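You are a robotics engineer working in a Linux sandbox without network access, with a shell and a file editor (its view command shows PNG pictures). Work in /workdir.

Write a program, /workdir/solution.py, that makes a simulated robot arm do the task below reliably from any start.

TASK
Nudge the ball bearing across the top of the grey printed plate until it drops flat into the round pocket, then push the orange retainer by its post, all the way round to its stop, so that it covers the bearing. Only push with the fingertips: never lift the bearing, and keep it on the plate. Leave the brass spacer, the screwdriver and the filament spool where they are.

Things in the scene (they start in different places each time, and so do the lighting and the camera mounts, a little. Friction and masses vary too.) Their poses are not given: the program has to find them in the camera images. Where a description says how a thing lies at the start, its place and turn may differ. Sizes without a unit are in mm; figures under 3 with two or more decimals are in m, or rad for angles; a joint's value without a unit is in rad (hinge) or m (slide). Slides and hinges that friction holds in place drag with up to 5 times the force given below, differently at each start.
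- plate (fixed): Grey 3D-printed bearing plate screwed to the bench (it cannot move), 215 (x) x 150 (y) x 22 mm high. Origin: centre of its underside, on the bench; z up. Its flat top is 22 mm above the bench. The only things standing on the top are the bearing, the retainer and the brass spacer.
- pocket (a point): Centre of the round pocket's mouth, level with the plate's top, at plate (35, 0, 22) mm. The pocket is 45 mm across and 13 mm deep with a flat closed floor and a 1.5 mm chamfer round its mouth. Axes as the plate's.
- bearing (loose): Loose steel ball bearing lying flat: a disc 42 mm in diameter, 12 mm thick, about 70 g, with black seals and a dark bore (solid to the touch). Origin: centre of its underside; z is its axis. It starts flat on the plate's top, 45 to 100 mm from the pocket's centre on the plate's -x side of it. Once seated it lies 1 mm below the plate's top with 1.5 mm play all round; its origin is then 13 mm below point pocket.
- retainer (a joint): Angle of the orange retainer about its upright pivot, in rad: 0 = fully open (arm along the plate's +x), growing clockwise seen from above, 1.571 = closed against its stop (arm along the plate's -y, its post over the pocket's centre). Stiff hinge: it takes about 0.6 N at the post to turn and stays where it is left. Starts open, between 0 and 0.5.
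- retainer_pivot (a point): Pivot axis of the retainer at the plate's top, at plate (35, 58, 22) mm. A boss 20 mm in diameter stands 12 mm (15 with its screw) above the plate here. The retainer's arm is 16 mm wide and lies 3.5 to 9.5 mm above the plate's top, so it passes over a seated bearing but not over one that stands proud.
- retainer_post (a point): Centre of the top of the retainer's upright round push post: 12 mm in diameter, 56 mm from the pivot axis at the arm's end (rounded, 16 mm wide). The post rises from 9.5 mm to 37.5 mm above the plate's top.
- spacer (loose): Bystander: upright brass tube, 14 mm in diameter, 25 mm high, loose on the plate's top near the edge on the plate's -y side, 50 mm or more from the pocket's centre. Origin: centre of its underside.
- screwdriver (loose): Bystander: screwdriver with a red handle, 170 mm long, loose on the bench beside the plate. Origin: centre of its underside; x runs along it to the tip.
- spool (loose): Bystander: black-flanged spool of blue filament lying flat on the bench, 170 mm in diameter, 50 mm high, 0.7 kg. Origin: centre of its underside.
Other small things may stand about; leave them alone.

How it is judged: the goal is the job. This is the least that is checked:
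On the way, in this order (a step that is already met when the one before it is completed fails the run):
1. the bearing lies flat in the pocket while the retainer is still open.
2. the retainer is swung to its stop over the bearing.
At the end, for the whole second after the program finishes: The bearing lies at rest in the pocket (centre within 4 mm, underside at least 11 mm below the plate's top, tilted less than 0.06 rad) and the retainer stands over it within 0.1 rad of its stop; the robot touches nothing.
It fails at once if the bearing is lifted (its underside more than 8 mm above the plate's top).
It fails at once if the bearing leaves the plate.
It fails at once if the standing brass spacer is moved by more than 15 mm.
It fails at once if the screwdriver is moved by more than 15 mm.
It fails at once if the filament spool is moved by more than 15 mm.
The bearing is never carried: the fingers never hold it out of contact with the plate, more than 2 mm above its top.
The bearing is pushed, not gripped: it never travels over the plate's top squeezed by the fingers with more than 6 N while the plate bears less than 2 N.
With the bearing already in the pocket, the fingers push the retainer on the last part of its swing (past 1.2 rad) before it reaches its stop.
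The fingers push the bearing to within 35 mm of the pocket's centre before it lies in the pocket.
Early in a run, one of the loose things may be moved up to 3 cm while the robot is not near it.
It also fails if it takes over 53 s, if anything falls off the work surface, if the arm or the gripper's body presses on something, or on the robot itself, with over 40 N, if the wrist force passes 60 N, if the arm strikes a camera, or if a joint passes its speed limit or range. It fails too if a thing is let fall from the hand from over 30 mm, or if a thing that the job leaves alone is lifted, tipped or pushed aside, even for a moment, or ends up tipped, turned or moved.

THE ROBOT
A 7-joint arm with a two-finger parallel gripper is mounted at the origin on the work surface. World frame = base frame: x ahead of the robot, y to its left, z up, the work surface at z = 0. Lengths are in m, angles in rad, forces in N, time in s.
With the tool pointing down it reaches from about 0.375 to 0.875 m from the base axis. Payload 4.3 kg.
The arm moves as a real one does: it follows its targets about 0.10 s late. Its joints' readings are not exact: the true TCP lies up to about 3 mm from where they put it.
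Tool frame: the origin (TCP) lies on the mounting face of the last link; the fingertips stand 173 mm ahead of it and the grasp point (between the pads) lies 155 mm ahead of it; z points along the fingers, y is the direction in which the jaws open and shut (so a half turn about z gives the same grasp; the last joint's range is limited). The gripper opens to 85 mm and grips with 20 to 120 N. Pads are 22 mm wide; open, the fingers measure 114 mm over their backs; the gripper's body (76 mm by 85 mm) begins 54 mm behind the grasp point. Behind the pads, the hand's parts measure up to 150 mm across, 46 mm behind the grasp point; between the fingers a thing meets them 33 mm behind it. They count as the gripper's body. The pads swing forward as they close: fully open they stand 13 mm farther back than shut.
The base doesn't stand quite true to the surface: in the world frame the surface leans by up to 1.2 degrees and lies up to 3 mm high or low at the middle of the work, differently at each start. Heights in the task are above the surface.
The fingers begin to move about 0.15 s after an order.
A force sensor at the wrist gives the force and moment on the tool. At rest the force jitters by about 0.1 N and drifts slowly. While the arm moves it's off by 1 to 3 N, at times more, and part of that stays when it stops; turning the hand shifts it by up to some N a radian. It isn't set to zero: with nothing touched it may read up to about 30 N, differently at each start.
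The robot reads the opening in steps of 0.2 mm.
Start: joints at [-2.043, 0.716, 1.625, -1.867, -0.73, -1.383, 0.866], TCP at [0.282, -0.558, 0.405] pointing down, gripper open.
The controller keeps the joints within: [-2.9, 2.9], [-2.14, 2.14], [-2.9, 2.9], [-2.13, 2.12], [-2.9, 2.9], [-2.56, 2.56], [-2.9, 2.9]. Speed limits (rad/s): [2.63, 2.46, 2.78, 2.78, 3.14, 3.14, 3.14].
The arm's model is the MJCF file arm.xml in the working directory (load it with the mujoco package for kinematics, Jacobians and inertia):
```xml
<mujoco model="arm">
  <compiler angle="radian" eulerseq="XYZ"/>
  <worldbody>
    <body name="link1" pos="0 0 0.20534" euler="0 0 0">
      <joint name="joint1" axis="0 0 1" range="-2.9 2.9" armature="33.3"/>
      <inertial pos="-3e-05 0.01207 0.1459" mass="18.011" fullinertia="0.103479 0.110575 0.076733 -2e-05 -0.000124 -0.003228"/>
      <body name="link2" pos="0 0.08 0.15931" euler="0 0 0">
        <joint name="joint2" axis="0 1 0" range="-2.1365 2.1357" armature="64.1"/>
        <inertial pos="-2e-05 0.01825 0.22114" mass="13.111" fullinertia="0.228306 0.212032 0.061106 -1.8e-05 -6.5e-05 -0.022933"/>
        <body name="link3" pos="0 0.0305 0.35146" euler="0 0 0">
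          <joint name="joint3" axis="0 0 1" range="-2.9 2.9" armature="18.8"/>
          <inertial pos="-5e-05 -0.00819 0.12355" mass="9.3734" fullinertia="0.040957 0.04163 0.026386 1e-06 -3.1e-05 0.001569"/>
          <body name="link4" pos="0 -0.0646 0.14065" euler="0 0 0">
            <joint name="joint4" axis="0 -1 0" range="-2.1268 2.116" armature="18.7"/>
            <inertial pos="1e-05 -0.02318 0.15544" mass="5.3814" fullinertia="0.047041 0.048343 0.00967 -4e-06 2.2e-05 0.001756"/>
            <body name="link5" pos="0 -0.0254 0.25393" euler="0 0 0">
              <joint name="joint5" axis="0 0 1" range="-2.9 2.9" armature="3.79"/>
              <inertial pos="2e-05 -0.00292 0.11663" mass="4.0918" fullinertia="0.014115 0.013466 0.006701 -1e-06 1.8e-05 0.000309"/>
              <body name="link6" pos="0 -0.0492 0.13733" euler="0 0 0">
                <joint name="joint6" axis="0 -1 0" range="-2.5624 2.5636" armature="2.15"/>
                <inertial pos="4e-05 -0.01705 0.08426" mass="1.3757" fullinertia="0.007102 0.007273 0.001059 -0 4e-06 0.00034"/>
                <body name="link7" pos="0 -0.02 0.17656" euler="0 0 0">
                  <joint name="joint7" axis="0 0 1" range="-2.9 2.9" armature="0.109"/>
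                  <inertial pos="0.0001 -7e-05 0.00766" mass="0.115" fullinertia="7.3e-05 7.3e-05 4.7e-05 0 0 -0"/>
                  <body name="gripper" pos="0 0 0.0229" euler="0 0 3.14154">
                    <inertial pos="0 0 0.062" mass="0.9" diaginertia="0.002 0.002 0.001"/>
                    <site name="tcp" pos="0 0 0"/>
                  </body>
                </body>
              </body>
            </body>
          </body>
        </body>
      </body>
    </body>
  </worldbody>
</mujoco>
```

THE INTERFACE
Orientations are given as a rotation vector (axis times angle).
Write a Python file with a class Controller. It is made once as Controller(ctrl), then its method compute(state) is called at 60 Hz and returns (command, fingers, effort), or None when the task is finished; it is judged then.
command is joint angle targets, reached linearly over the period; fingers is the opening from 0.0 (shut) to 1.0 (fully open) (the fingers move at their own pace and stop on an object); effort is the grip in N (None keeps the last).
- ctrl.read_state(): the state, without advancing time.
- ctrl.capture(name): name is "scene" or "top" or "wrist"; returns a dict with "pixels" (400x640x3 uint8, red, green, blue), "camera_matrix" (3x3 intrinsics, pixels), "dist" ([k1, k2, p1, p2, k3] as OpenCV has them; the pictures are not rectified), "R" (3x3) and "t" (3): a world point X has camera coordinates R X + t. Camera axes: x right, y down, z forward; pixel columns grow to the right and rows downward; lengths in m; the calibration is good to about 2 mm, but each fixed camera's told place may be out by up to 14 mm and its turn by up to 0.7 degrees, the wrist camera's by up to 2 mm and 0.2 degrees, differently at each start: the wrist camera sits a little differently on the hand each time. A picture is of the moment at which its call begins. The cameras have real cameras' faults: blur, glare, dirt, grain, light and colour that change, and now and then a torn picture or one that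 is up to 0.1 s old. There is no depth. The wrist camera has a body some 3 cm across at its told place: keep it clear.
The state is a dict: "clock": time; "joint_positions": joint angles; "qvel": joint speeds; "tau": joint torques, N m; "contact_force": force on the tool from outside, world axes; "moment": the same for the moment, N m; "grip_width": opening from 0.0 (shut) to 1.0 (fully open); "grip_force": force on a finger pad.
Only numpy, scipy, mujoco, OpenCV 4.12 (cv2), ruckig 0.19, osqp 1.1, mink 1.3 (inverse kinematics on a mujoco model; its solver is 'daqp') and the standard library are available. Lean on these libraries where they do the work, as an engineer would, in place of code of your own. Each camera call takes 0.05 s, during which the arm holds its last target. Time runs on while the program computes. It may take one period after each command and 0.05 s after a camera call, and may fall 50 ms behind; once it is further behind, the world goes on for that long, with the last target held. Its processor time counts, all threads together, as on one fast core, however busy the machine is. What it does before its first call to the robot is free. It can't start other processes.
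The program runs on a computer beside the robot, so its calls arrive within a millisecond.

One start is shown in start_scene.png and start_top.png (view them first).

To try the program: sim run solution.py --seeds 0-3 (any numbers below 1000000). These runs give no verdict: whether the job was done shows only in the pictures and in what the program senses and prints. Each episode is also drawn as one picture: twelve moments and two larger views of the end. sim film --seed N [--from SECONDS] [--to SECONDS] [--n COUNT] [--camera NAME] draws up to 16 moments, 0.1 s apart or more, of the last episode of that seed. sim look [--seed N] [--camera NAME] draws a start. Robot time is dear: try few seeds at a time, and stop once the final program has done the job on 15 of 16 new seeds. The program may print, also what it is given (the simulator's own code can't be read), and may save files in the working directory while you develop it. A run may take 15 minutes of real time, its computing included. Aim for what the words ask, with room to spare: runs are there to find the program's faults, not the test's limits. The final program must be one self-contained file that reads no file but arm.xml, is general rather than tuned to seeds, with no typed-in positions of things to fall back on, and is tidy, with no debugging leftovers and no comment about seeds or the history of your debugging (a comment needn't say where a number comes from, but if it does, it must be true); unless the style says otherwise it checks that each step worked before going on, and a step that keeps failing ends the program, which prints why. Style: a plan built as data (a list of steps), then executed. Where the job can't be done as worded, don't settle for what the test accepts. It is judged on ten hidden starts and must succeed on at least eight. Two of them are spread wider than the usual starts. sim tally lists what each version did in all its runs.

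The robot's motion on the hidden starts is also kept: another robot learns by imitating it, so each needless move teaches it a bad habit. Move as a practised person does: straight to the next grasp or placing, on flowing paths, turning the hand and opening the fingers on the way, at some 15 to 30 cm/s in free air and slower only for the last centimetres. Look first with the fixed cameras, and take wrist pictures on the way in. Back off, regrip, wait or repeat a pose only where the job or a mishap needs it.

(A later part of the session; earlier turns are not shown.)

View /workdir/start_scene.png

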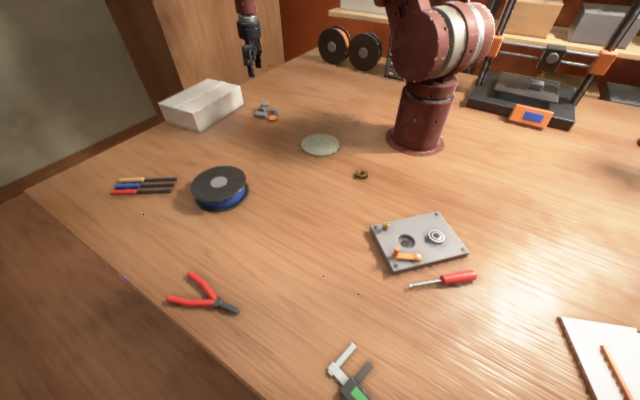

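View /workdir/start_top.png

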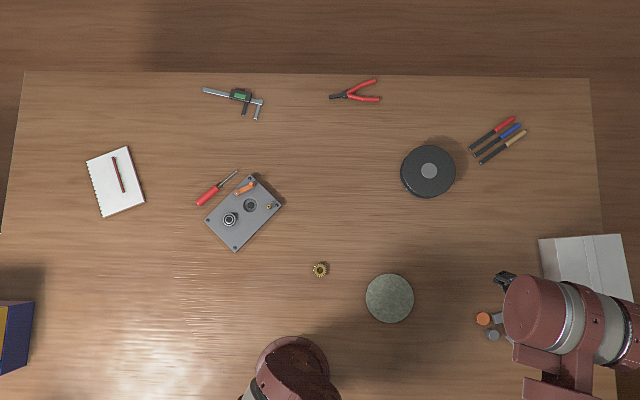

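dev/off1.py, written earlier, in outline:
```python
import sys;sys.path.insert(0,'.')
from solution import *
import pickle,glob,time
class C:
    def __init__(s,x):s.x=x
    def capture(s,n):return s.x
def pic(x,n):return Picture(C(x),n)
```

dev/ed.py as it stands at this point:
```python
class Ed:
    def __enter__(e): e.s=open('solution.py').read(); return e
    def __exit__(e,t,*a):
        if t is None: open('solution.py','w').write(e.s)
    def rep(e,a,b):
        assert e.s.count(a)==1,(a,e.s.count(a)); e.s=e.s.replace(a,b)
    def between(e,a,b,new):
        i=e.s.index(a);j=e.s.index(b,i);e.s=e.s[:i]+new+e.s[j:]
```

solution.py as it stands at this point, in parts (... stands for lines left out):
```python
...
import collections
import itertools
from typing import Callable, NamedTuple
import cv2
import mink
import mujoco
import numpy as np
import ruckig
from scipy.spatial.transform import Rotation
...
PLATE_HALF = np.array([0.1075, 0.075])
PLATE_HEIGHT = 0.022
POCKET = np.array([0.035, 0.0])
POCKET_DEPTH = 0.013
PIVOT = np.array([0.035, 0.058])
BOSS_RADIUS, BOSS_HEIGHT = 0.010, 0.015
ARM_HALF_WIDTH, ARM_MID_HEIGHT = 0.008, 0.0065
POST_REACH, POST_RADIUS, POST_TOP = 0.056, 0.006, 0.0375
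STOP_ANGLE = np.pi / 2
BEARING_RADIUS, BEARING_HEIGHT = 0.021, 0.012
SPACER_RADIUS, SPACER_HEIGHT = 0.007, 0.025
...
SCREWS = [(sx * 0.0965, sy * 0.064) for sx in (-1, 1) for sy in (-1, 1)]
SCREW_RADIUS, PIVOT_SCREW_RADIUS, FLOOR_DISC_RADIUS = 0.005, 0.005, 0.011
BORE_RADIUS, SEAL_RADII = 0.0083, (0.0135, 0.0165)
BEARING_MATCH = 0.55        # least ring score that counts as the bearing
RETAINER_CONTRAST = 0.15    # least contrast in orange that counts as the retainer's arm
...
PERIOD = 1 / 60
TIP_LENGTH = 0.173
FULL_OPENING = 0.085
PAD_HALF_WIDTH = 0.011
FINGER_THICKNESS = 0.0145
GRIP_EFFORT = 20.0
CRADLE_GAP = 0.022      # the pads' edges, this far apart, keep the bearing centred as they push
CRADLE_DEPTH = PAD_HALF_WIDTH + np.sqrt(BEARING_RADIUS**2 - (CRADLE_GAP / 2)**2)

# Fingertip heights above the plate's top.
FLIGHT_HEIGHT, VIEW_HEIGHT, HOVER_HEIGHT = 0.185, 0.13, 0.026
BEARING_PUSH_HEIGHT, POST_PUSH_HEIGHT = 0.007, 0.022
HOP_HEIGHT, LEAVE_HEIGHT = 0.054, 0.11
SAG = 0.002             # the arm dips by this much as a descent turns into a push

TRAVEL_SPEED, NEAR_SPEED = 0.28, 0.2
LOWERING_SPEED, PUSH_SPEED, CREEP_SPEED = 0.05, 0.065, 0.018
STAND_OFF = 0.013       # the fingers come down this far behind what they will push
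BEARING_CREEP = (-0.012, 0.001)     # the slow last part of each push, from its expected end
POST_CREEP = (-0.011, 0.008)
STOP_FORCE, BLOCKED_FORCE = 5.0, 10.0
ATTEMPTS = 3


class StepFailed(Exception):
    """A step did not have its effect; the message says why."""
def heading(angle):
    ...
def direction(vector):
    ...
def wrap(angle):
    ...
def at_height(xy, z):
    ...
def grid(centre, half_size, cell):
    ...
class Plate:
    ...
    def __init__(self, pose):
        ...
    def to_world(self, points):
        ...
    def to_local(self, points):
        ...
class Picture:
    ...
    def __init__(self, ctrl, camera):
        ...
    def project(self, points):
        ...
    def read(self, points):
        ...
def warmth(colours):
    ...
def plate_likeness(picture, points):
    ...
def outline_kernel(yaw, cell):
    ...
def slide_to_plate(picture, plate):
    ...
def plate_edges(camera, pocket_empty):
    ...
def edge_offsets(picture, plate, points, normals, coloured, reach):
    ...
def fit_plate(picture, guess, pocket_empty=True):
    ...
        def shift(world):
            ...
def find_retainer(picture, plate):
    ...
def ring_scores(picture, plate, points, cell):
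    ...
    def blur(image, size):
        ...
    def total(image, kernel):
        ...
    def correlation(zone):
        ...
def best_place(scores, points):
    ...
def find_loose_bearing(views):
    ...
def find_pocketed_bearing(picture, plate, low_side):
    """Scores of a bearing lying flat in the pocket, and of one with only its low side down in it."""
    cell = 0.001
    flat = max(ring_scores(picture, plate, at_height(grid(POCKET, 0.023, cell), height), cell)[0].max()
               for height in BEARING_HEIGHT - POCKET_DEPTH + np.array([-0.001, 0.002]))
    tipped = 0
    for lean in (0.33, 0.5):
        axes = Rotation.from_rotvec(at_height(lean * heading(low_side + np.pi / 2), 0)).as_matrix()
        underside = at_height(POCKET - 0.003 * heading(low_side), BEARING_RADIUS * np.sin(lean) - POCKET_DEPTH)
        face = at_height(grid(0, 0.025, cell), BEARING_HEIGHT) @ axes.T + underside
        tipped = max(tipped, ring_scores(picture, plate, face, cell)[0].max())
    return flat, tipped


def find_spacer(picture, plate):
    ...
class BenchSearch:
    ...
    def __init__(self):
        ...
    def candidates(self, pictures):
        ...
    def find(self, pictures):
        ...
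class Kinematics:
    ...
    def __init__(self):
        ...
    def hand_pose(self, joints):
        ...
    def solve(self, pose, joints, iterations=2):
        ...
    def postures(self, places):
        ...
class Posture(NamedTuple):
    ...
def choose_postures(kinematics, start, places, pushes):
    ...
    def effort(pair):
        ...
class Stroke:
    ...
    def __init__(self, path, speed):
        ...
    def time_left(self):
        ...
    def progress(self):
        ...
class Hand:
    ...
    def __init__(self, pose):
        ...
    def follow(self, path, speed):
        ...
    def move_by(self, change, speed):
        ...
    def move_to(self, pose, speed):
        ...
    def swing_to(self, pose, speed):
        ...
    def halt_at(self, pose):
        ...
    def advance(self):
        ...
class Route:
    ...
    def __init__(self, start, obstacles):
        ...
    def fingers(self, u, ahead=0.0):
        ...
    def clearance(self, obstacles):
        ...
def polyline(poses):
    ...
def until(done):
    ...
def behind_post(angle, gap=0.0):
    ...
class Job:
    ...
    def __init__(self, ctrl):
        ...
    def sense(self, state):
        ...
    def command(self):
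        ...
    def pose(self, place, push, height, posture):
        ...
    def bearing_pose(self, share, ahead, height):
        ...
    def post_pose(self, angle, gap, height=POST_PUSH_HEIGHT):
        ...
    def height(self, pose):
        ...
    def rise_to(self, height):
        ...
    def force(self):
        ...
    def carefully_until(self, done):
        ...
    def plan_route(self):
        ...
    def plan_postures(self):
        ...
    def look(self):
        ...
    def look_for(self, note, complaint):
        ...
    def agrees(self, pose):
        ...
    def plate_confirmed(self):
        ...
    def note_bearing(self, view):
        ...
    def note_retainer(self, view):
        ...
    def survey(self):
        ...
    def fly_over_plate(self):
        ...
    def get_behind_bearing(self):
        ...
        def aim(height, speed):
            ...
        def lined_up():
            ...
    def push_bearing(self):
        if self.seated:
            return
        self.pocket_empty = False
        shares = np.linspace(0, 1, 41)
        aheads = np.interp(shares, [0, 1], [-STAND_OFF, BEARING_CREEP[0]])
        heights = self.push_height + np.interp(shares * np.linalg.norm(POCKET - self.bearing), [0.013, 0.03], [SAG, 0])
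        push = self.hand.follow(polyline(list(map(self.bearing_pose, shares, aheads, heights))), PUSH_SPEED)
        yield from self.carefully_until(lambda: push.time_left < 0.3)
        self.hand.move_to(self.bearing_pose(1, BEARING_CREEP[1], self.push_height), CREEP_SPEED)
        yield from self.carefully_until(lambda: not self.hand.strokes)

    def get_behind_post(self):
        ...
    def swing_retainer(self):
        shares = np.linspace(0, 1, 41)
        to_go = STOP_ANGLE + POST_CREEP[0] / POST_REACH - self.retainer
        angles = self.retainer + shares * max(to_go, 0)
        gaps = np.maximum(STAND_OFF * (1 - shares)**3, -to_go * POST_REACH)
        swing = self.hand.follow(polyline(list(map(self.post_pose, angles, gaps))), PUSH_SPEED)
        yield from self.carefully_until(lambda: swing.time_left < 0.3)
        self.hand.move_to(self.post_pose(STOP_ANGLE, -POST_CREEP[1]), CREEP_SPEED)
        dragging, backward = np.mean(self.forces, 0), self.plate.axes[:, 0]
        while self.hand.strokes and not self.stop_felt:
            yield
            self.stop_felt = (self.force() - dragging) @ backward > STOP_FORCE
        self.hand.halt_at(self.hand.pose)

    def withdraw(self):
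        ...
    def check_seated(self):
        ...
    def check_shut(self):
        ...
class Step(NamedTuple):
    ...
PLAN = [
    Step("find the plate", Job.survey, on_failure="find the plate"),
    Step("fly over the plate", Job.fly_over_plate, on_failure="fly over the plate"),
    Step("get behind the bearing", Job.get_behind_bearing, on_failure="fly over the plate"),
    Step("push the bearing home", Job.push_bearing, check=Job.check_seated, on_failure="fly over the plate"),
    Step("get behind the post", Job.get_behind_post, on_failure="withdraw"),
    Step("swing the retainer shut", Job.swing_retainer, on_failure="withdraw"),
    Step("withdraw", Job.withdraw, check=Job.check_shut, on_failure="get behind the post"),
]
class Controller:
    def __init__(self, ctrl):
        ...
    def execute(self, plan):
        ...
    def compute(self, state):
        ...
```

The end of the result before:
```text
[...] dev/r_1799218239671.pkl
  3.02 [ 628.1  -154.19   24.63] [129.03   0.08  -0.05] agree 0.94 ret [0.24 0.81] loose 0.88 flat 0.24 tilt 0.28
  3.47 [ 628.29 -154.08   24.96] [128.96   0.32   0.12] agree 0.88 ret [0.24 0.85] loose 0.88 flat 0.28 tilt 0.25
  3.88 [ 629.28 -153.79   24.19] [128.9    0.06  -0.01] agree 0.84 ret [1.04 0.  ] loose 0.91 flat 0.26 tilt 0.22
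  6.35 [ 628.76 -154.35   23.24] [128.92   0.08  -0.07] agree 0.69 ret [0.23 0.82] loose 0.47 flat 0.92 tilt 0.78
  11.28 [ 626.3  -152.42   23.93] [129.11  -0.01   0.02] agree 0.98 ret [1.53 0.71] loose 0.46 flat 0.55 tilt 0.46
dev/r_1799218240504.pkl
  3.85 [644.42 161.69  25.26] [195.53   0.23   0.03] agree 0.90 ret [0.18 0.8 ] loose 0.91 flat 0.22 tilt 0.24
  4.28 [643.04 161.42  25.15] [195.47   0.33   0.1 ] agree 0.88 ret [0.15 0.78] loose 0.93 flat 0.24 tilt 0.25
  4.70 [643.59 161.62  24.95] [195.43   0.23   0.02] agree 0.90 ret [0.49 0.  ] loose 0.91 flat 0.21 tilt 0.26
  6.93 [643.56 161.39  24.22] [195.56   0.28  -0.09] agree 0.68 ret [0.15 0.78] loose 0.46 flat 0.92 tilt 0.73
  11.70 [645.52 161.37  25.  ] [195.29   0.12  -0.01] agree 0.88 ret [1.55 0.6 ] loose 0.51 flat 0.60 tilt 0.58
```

```bash
cd /workdir; python3 dev/plot.py 6 >/dev/null; python3 - <<'E'
import sys;sys.path.insert(0,'dev')
from off1 import *
R=[]
for f in sorted(glob.glob('dev/r_*.pkl')):
    d=pickle.load(open(f,'rb'))
    for i,pose in d['views']:
        if pose is None: continue
        p=pic(d['shots'][i][2],'wrist');pl=Plate(pose);c=pl.to_local(p.position)
        if c[2]>.16 or c[0]<.04: continue
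        a=direction(-pl.axes.T@p.shot['R'][1]);fl,ti=find_pocketed_bearing(p,pl,a)
        if fl<.6: continue
        zs=np.arange(-.007,.012,.001);sc=[ring_scores(p,pl,at_height(grid(POCKET,.025,.001),z),.001)[0].max() for z in zs]
        pm=Plate(np.median([v for _,v in d['views'] if v is not None],0))
        print(f,'%.2f %.2f best z %.0f  dz %.1f'%(fl,ti,zs[np.argmax(sc)]*1e3,(pl.pose[2]-pm.pose[2])*1e3))
        if fl-ti<.07:
            im=p.shot['pixels'][...,::-1].copy()
            for u in p.project(pl.to_world(plate_edges(c,False)[0])):cv2.circle(im,tuple(np.round(u).astype(int).tolist()),1,(0,255,0),-1)
            R.append(im)
cv2.imwrite('dev/s.png',np.hstack(R[:3]))
E
```

View /workdir/dev/pl.png

View /workdir/dev/s.png

```text
dev/r_1799217299772.pkl 0.94 0.64 best z -1  dz 0.8
dev/r_1799217313948.pkl 0.89 0.76 best z 4  dz -0.2
dev/r_1799217834668.pkl 0.96 0.63 best z -2  dz 2.8
dev/r_1799217835761.pkl 0.88 0.79 best z 2  dz -1.0
dev/r_1799217837164.pkl 0.91 0.66 best z -1  dz 0.4
dev/r_1799217837341.pkl 0.89 0.76 best z 2  dz -0.5
dev/r_1799217918739.pkl 0.90 0.85 best z 2  dz -1.6
dev/r_1799217925868.pkl 0.94 0.69 best z -2  dz 2.8
dev/r_1799217930243.pkl 0.91 0.83 best z 3  dz -1.2
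dev/r_1799217975534.pkl 0.85 0.91 best z 4  dz 0.0
dev/r_1799218200604.pkl 0.90 0.65 best z 0  dz 0.3
dev/r_1799218203998.pkl 0.87 0.83 best z 6  dz -2.5
dev/r_1799218204458.pkl 0.92 0.62 best z -2  dz 0.0
dev/r_1799218207725.pkl 0.92 0.74 best z 1  dz -1.7
dev/r_1799218239671.pkl 0.92 0.78 best z 0  dz -1.0
dev/r_1799218240504.pkl 0.92 0.73 best z 0  dz -0.8
```

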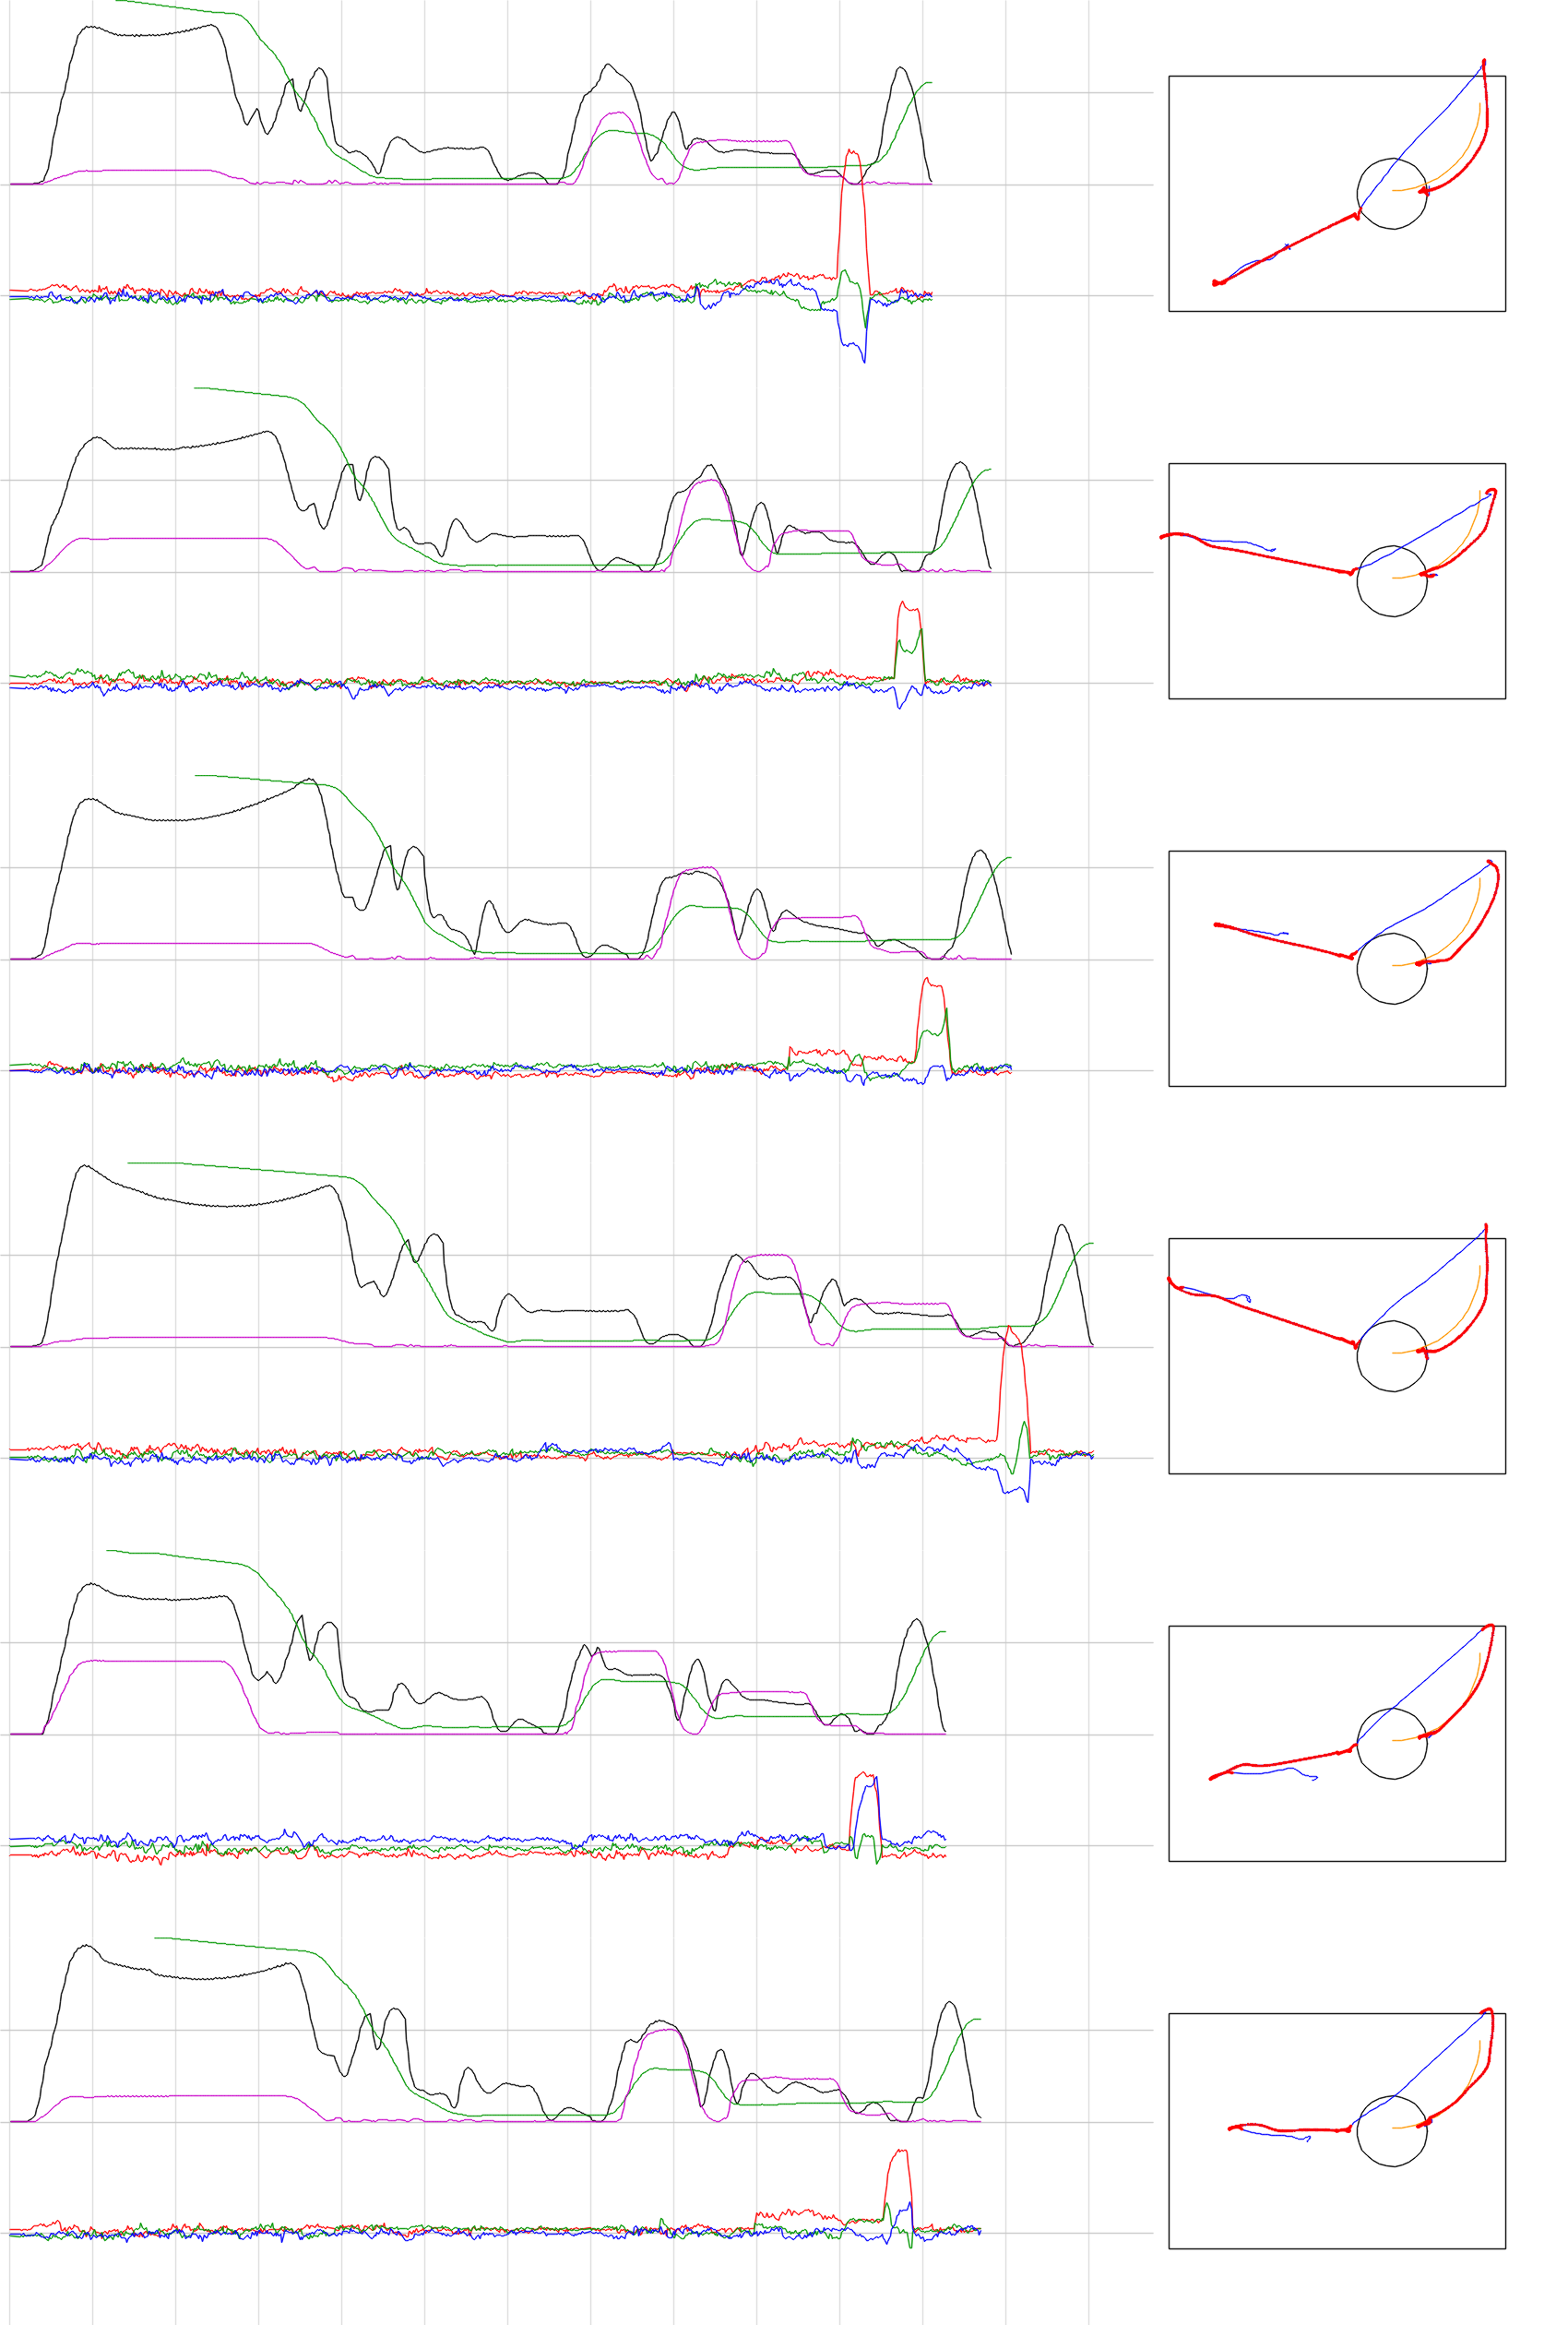

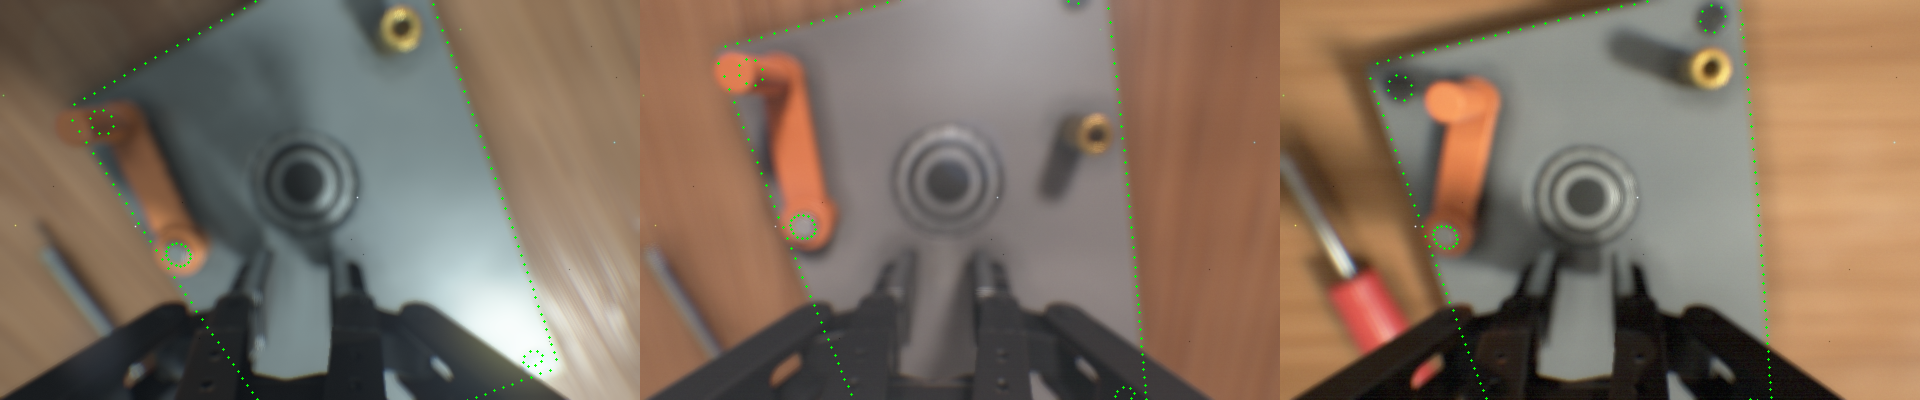

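```bash
cd /workdir; python3 - <<'E'
import sys;sys.path.insert(0,'dev')
from ed import Ed
with Ed() as e:
  e.rep("np.array([-0.001, 0.002]))","np.array([-0.001, 0.002, 0.005]))   # blur enlarges the rings")
  e.rep("BEARING_CREEP = (-0.012, 0.001)","BEARING_CREEP = (-0.012, 0.003)")
  e.rep("POST_CREEP = (-0.011, 0.008)","POST_CREEP = (-0.009, 0.008)")
  e.rep("TRAVEL_SPEED, NEAR_SPEED = 0.28, 0.2\nLOWERING_SPEED, PUSH_SPEED, CREEP_SPEED = 0.05, 0.065, 0.018","TRAVEL_SPEED, NEAR_SPEED, LOWERING_SPEED = 0.27, 0.2, 0.05\nPUSH_SPEED, SEATING_SPEED, FEELING_SPEED = 0.065, 0.022, 0.012")
  e.rep("self.push_height), CREEP_SPEED)","self.push_height), SEATING_SPEED)")
  e.rep("-POST_CREEP[1]), CREEP_SPEED)","-POST_CREEP[1]), FEELING_SPEED)")
E
cat > dev/exp2.py <<'E'
_sv=Job.survey
def sv(s):
    yield from _sv(s); s.true=s.bearing.copy(); s.bearing=s.bearing+[.01,.028*(1 if s.bearing[1]<0 else -1)]
PLAN[0]=PLAN[0]._replace(action=sv)
_fs=find_spacer
J=[]
def find_spacer(*a):
    b=J[0].bearing; c=POCKET-b; n=np.array([c[1],-c[0]])/np.linalg.norm(c)
    print('real spacer',_fs(*a)); return b+.4*c+.027*n
_sw=Job.swing_retainer
def sw(s):
    global POST_CREEP
    print('route via',s.route.via*1e3,'start',s.route.start*1e3,'room',s.route.room*1e3, 'turn',s.route.fingers(0)[1],s.route.fingers(1)[1])
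    keep=POST_CREEP
    if not hasattr(s,'n'): s.n=1; POST_CREEP=(-.02,-.012)
    yield from _sw(s); POST_CREEP=keep
PLAN[5]=PLAN[5]._replace(action=sw)
_i=Job.__init__
def i(s,c): _i(s,c); J.append(s)
Job.__init__=i
E
cat solution.py dev/tail.py dev/exp2.py > dev/rec2.py; sim run dev/rec2.py --seeds 2,4 | cut -c1-150| grep -v "^    0.00"; python3 dev/plot.py 2
```

View /workdir/dev/pl.png

```text
seed 2: ran (18.52 s, 0.07 s of it while the program computed)
  peaks (forces smoothed over 0.04 s; joint_speed as a share of its limit): {'wrist_N': 17.8, 'joint_speed': 0.75}
  printed:
    0.02 ((-38.6, 21.0), 0.18, False, False, '[(-0.6, -2), (-0.6, -1)]')
      look 3.33 [510.66  43.78  23.61] [212.4    0.21  -0.02] tip [-37.82  17.65 172.62]
    real spacer [ 0.05 -0.05]
    3.33 ((-48.3, -6.6), 0.16, False, False, '[(-0.6, -2), (-0.6, -1)]')
      look 3.78 [510.56  44.06  23.38] [212.44   0.26  -0.03] tip [-39.69  14.71 119.53]
    3.78 ((-48.4, -6.2), 0.16, False, False, '[(-0.6, -2), (-0.6, -1)]')
      look 4.22 [509.55  44.91  22.46] [212.43   0.14  -0.05] tip [-62.3  -14.4   53.05]
    4.22 ((-48.8, -6.0), 0.16, False, False, '[(-0.6, -2), (-0.6, -1)]')
      look 7.12 [512.25  44.02  21.08] [212.71  -0.02  -0.04] tip [12.03 12.34  7.74]
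    7.12 ((-48.8, -6.0), 0.18, True, False, '[(-0.6, -2), (-0.6, -1)]')
    route via [-8.7  22.14] start [-48.8  -6. ] room 5.0 turn 0.6119000437400224 -0.46893895680114583
      look 12.18 [513.94  45.17  22.63] [212.26   0.08   0.  ] tip [ 73.71   2.09 111.4 ]
      look 12.37 [514.03  45.05  22.73] [212.17   0.08  -0.01] tip [ 75.94   1.54 109.38]
      look 12.55 [513.96  45.03  22.82] [212.23   0.05  -0.02] tip [ 76.72   1.62 108.67]
      look 12.73 [513.86  45.09  22.55] [212.32   0.07  -0.01] tip [ 76.23   1.5  108.8 ]
    Step 'withdraw' failed: the retainer is not seen at its stop.
    route via [-8.7  22.14] start [-48.8  -6. ] room 5.0 turn 0.6119000437400224 -0.46893895680114583
    16.05 ((-48.8, -6.0), 0.18, True, True, '[(-0.6, -2), (-0.6, -1)]')
      look 17.17 [513.18  45.36  22.02] [212.27   0.09  -0.01] tip [ 61.33   5.23 111.08]
    Done: the bearing is in the pocket and the retainer is shut.
    17.17 ((-48.8, -6.0), 1.56, True, True, '[(-0.6, -2), (-0.6, -1)]')
seed 4: ran (18.21 s, 0.06 s of it while the program computed)
  peaks (forces smoothed over 0.04 s; joint_speed as a share of its limit): {'wrist_N': 12.04, 'joint_speed': 0.73}
  printed:
    0.02 ((-43.4, -5.2), 0.35, False, False, '[(-0.3, -2), (-0.3, -1)]')
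      look 3.33 [593.76   3.02  23.43] [208.67  -0.33   0.06] tip [-22.73  -5.5  173.39]
    real spacer [ 0.07 -0.05]
    3.33 ((-53.7, -32.4), 0.36, False, False, '[(-0.3, -2), (-0.3, -1)]')
      look 3.79 [593.42   2.95  23.37] [208.67  -0.39  -0.04] tip [-26.9   -9.51 117.42]
    3.79 ((-54.0, -32.4), 0.36, False, False, '[(-0.3, -2), (-0.3, -1)]')
      look 4.26 [592.41   2.78  22.79] [208.46   0.09  -0.03] tip [-62.1  -44.12  49.92]
    4.26 ((-54.7, -32.4), 0.36, False, False, '[(-0.3, -2), (-0.3, -1)]')
      look 7.21 [594.42   3.03  22.73] [208.69  -0.39  -0.12] tip [9.02 0.79 7.43]
    7.21 ((-54.7, -32.4), 0.32, True, False, '[(-0.3, -2), (-0.3, -1)]')
    route via [-16.34   1.74] start [-54.72 -32.4 ] room 5.0 turn 0.727044830211695 -0.03396792401303468
      look 11.91 [596.79   3.7   25.29] [208.69  -0.03  -0.02] tip [ 72.55   2.88 112.41]
      look 12.09 [596.81   3.71  25.28] [208.65  -0.03  -0.02] tip [ 75.82   1.53 107.87]
      look 12.28 [596.73   3.62  25.42] [208.67  -0.02  -0.03] tip [ 75.93   0.91 107.14]
      look 12.46 [596.75   3.63  25.32] [208.65  -0.03  -0.03] tip [ 75.84   0.79 107.12]
    Step 'withdraw' failed: the retainer is not seen at its stop.
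    route via [-16.34   1.74] start [-54.72 -32.4 ] room 5.0 turn 0.727044830211695 -0.03396792401303468
    15.74 ((-54.7, -32.4), 0.32, True, True, '[(-0.3, -2), (-0.3, -1)]')
      look 16.86 [596.09   3.45  25.37] [208.68  -0.02   0.01] tip [ 59.46   5.14 111.87]
    Done: the bearing is in the pocket and the retainer is shut.
    16.86 ((-54.7, -32.4), 1.57, True, True, '[(-0.3, -2), (-0.3, -1)]')
seed 2 drawn, picture: /workdir/pics/film_34_2.png
seed 4 drawn, picture: /workdir/pics/film_34_4.png
2 run
ik err 9.230962438877555e-06 [0. 0.] room [0.83 1.14 1.25 0.22 2.14 1.15 0.36]
min z 3.7146569578506643 vmax 0.2858568963382769
ik err 1.1377272846058162e-05 [0. 0.] room [0.83 1.09 1.25 0.22 2.11 1.15 0.22]
min z 6.706460217869807 vmax 0.2972601975849898
```

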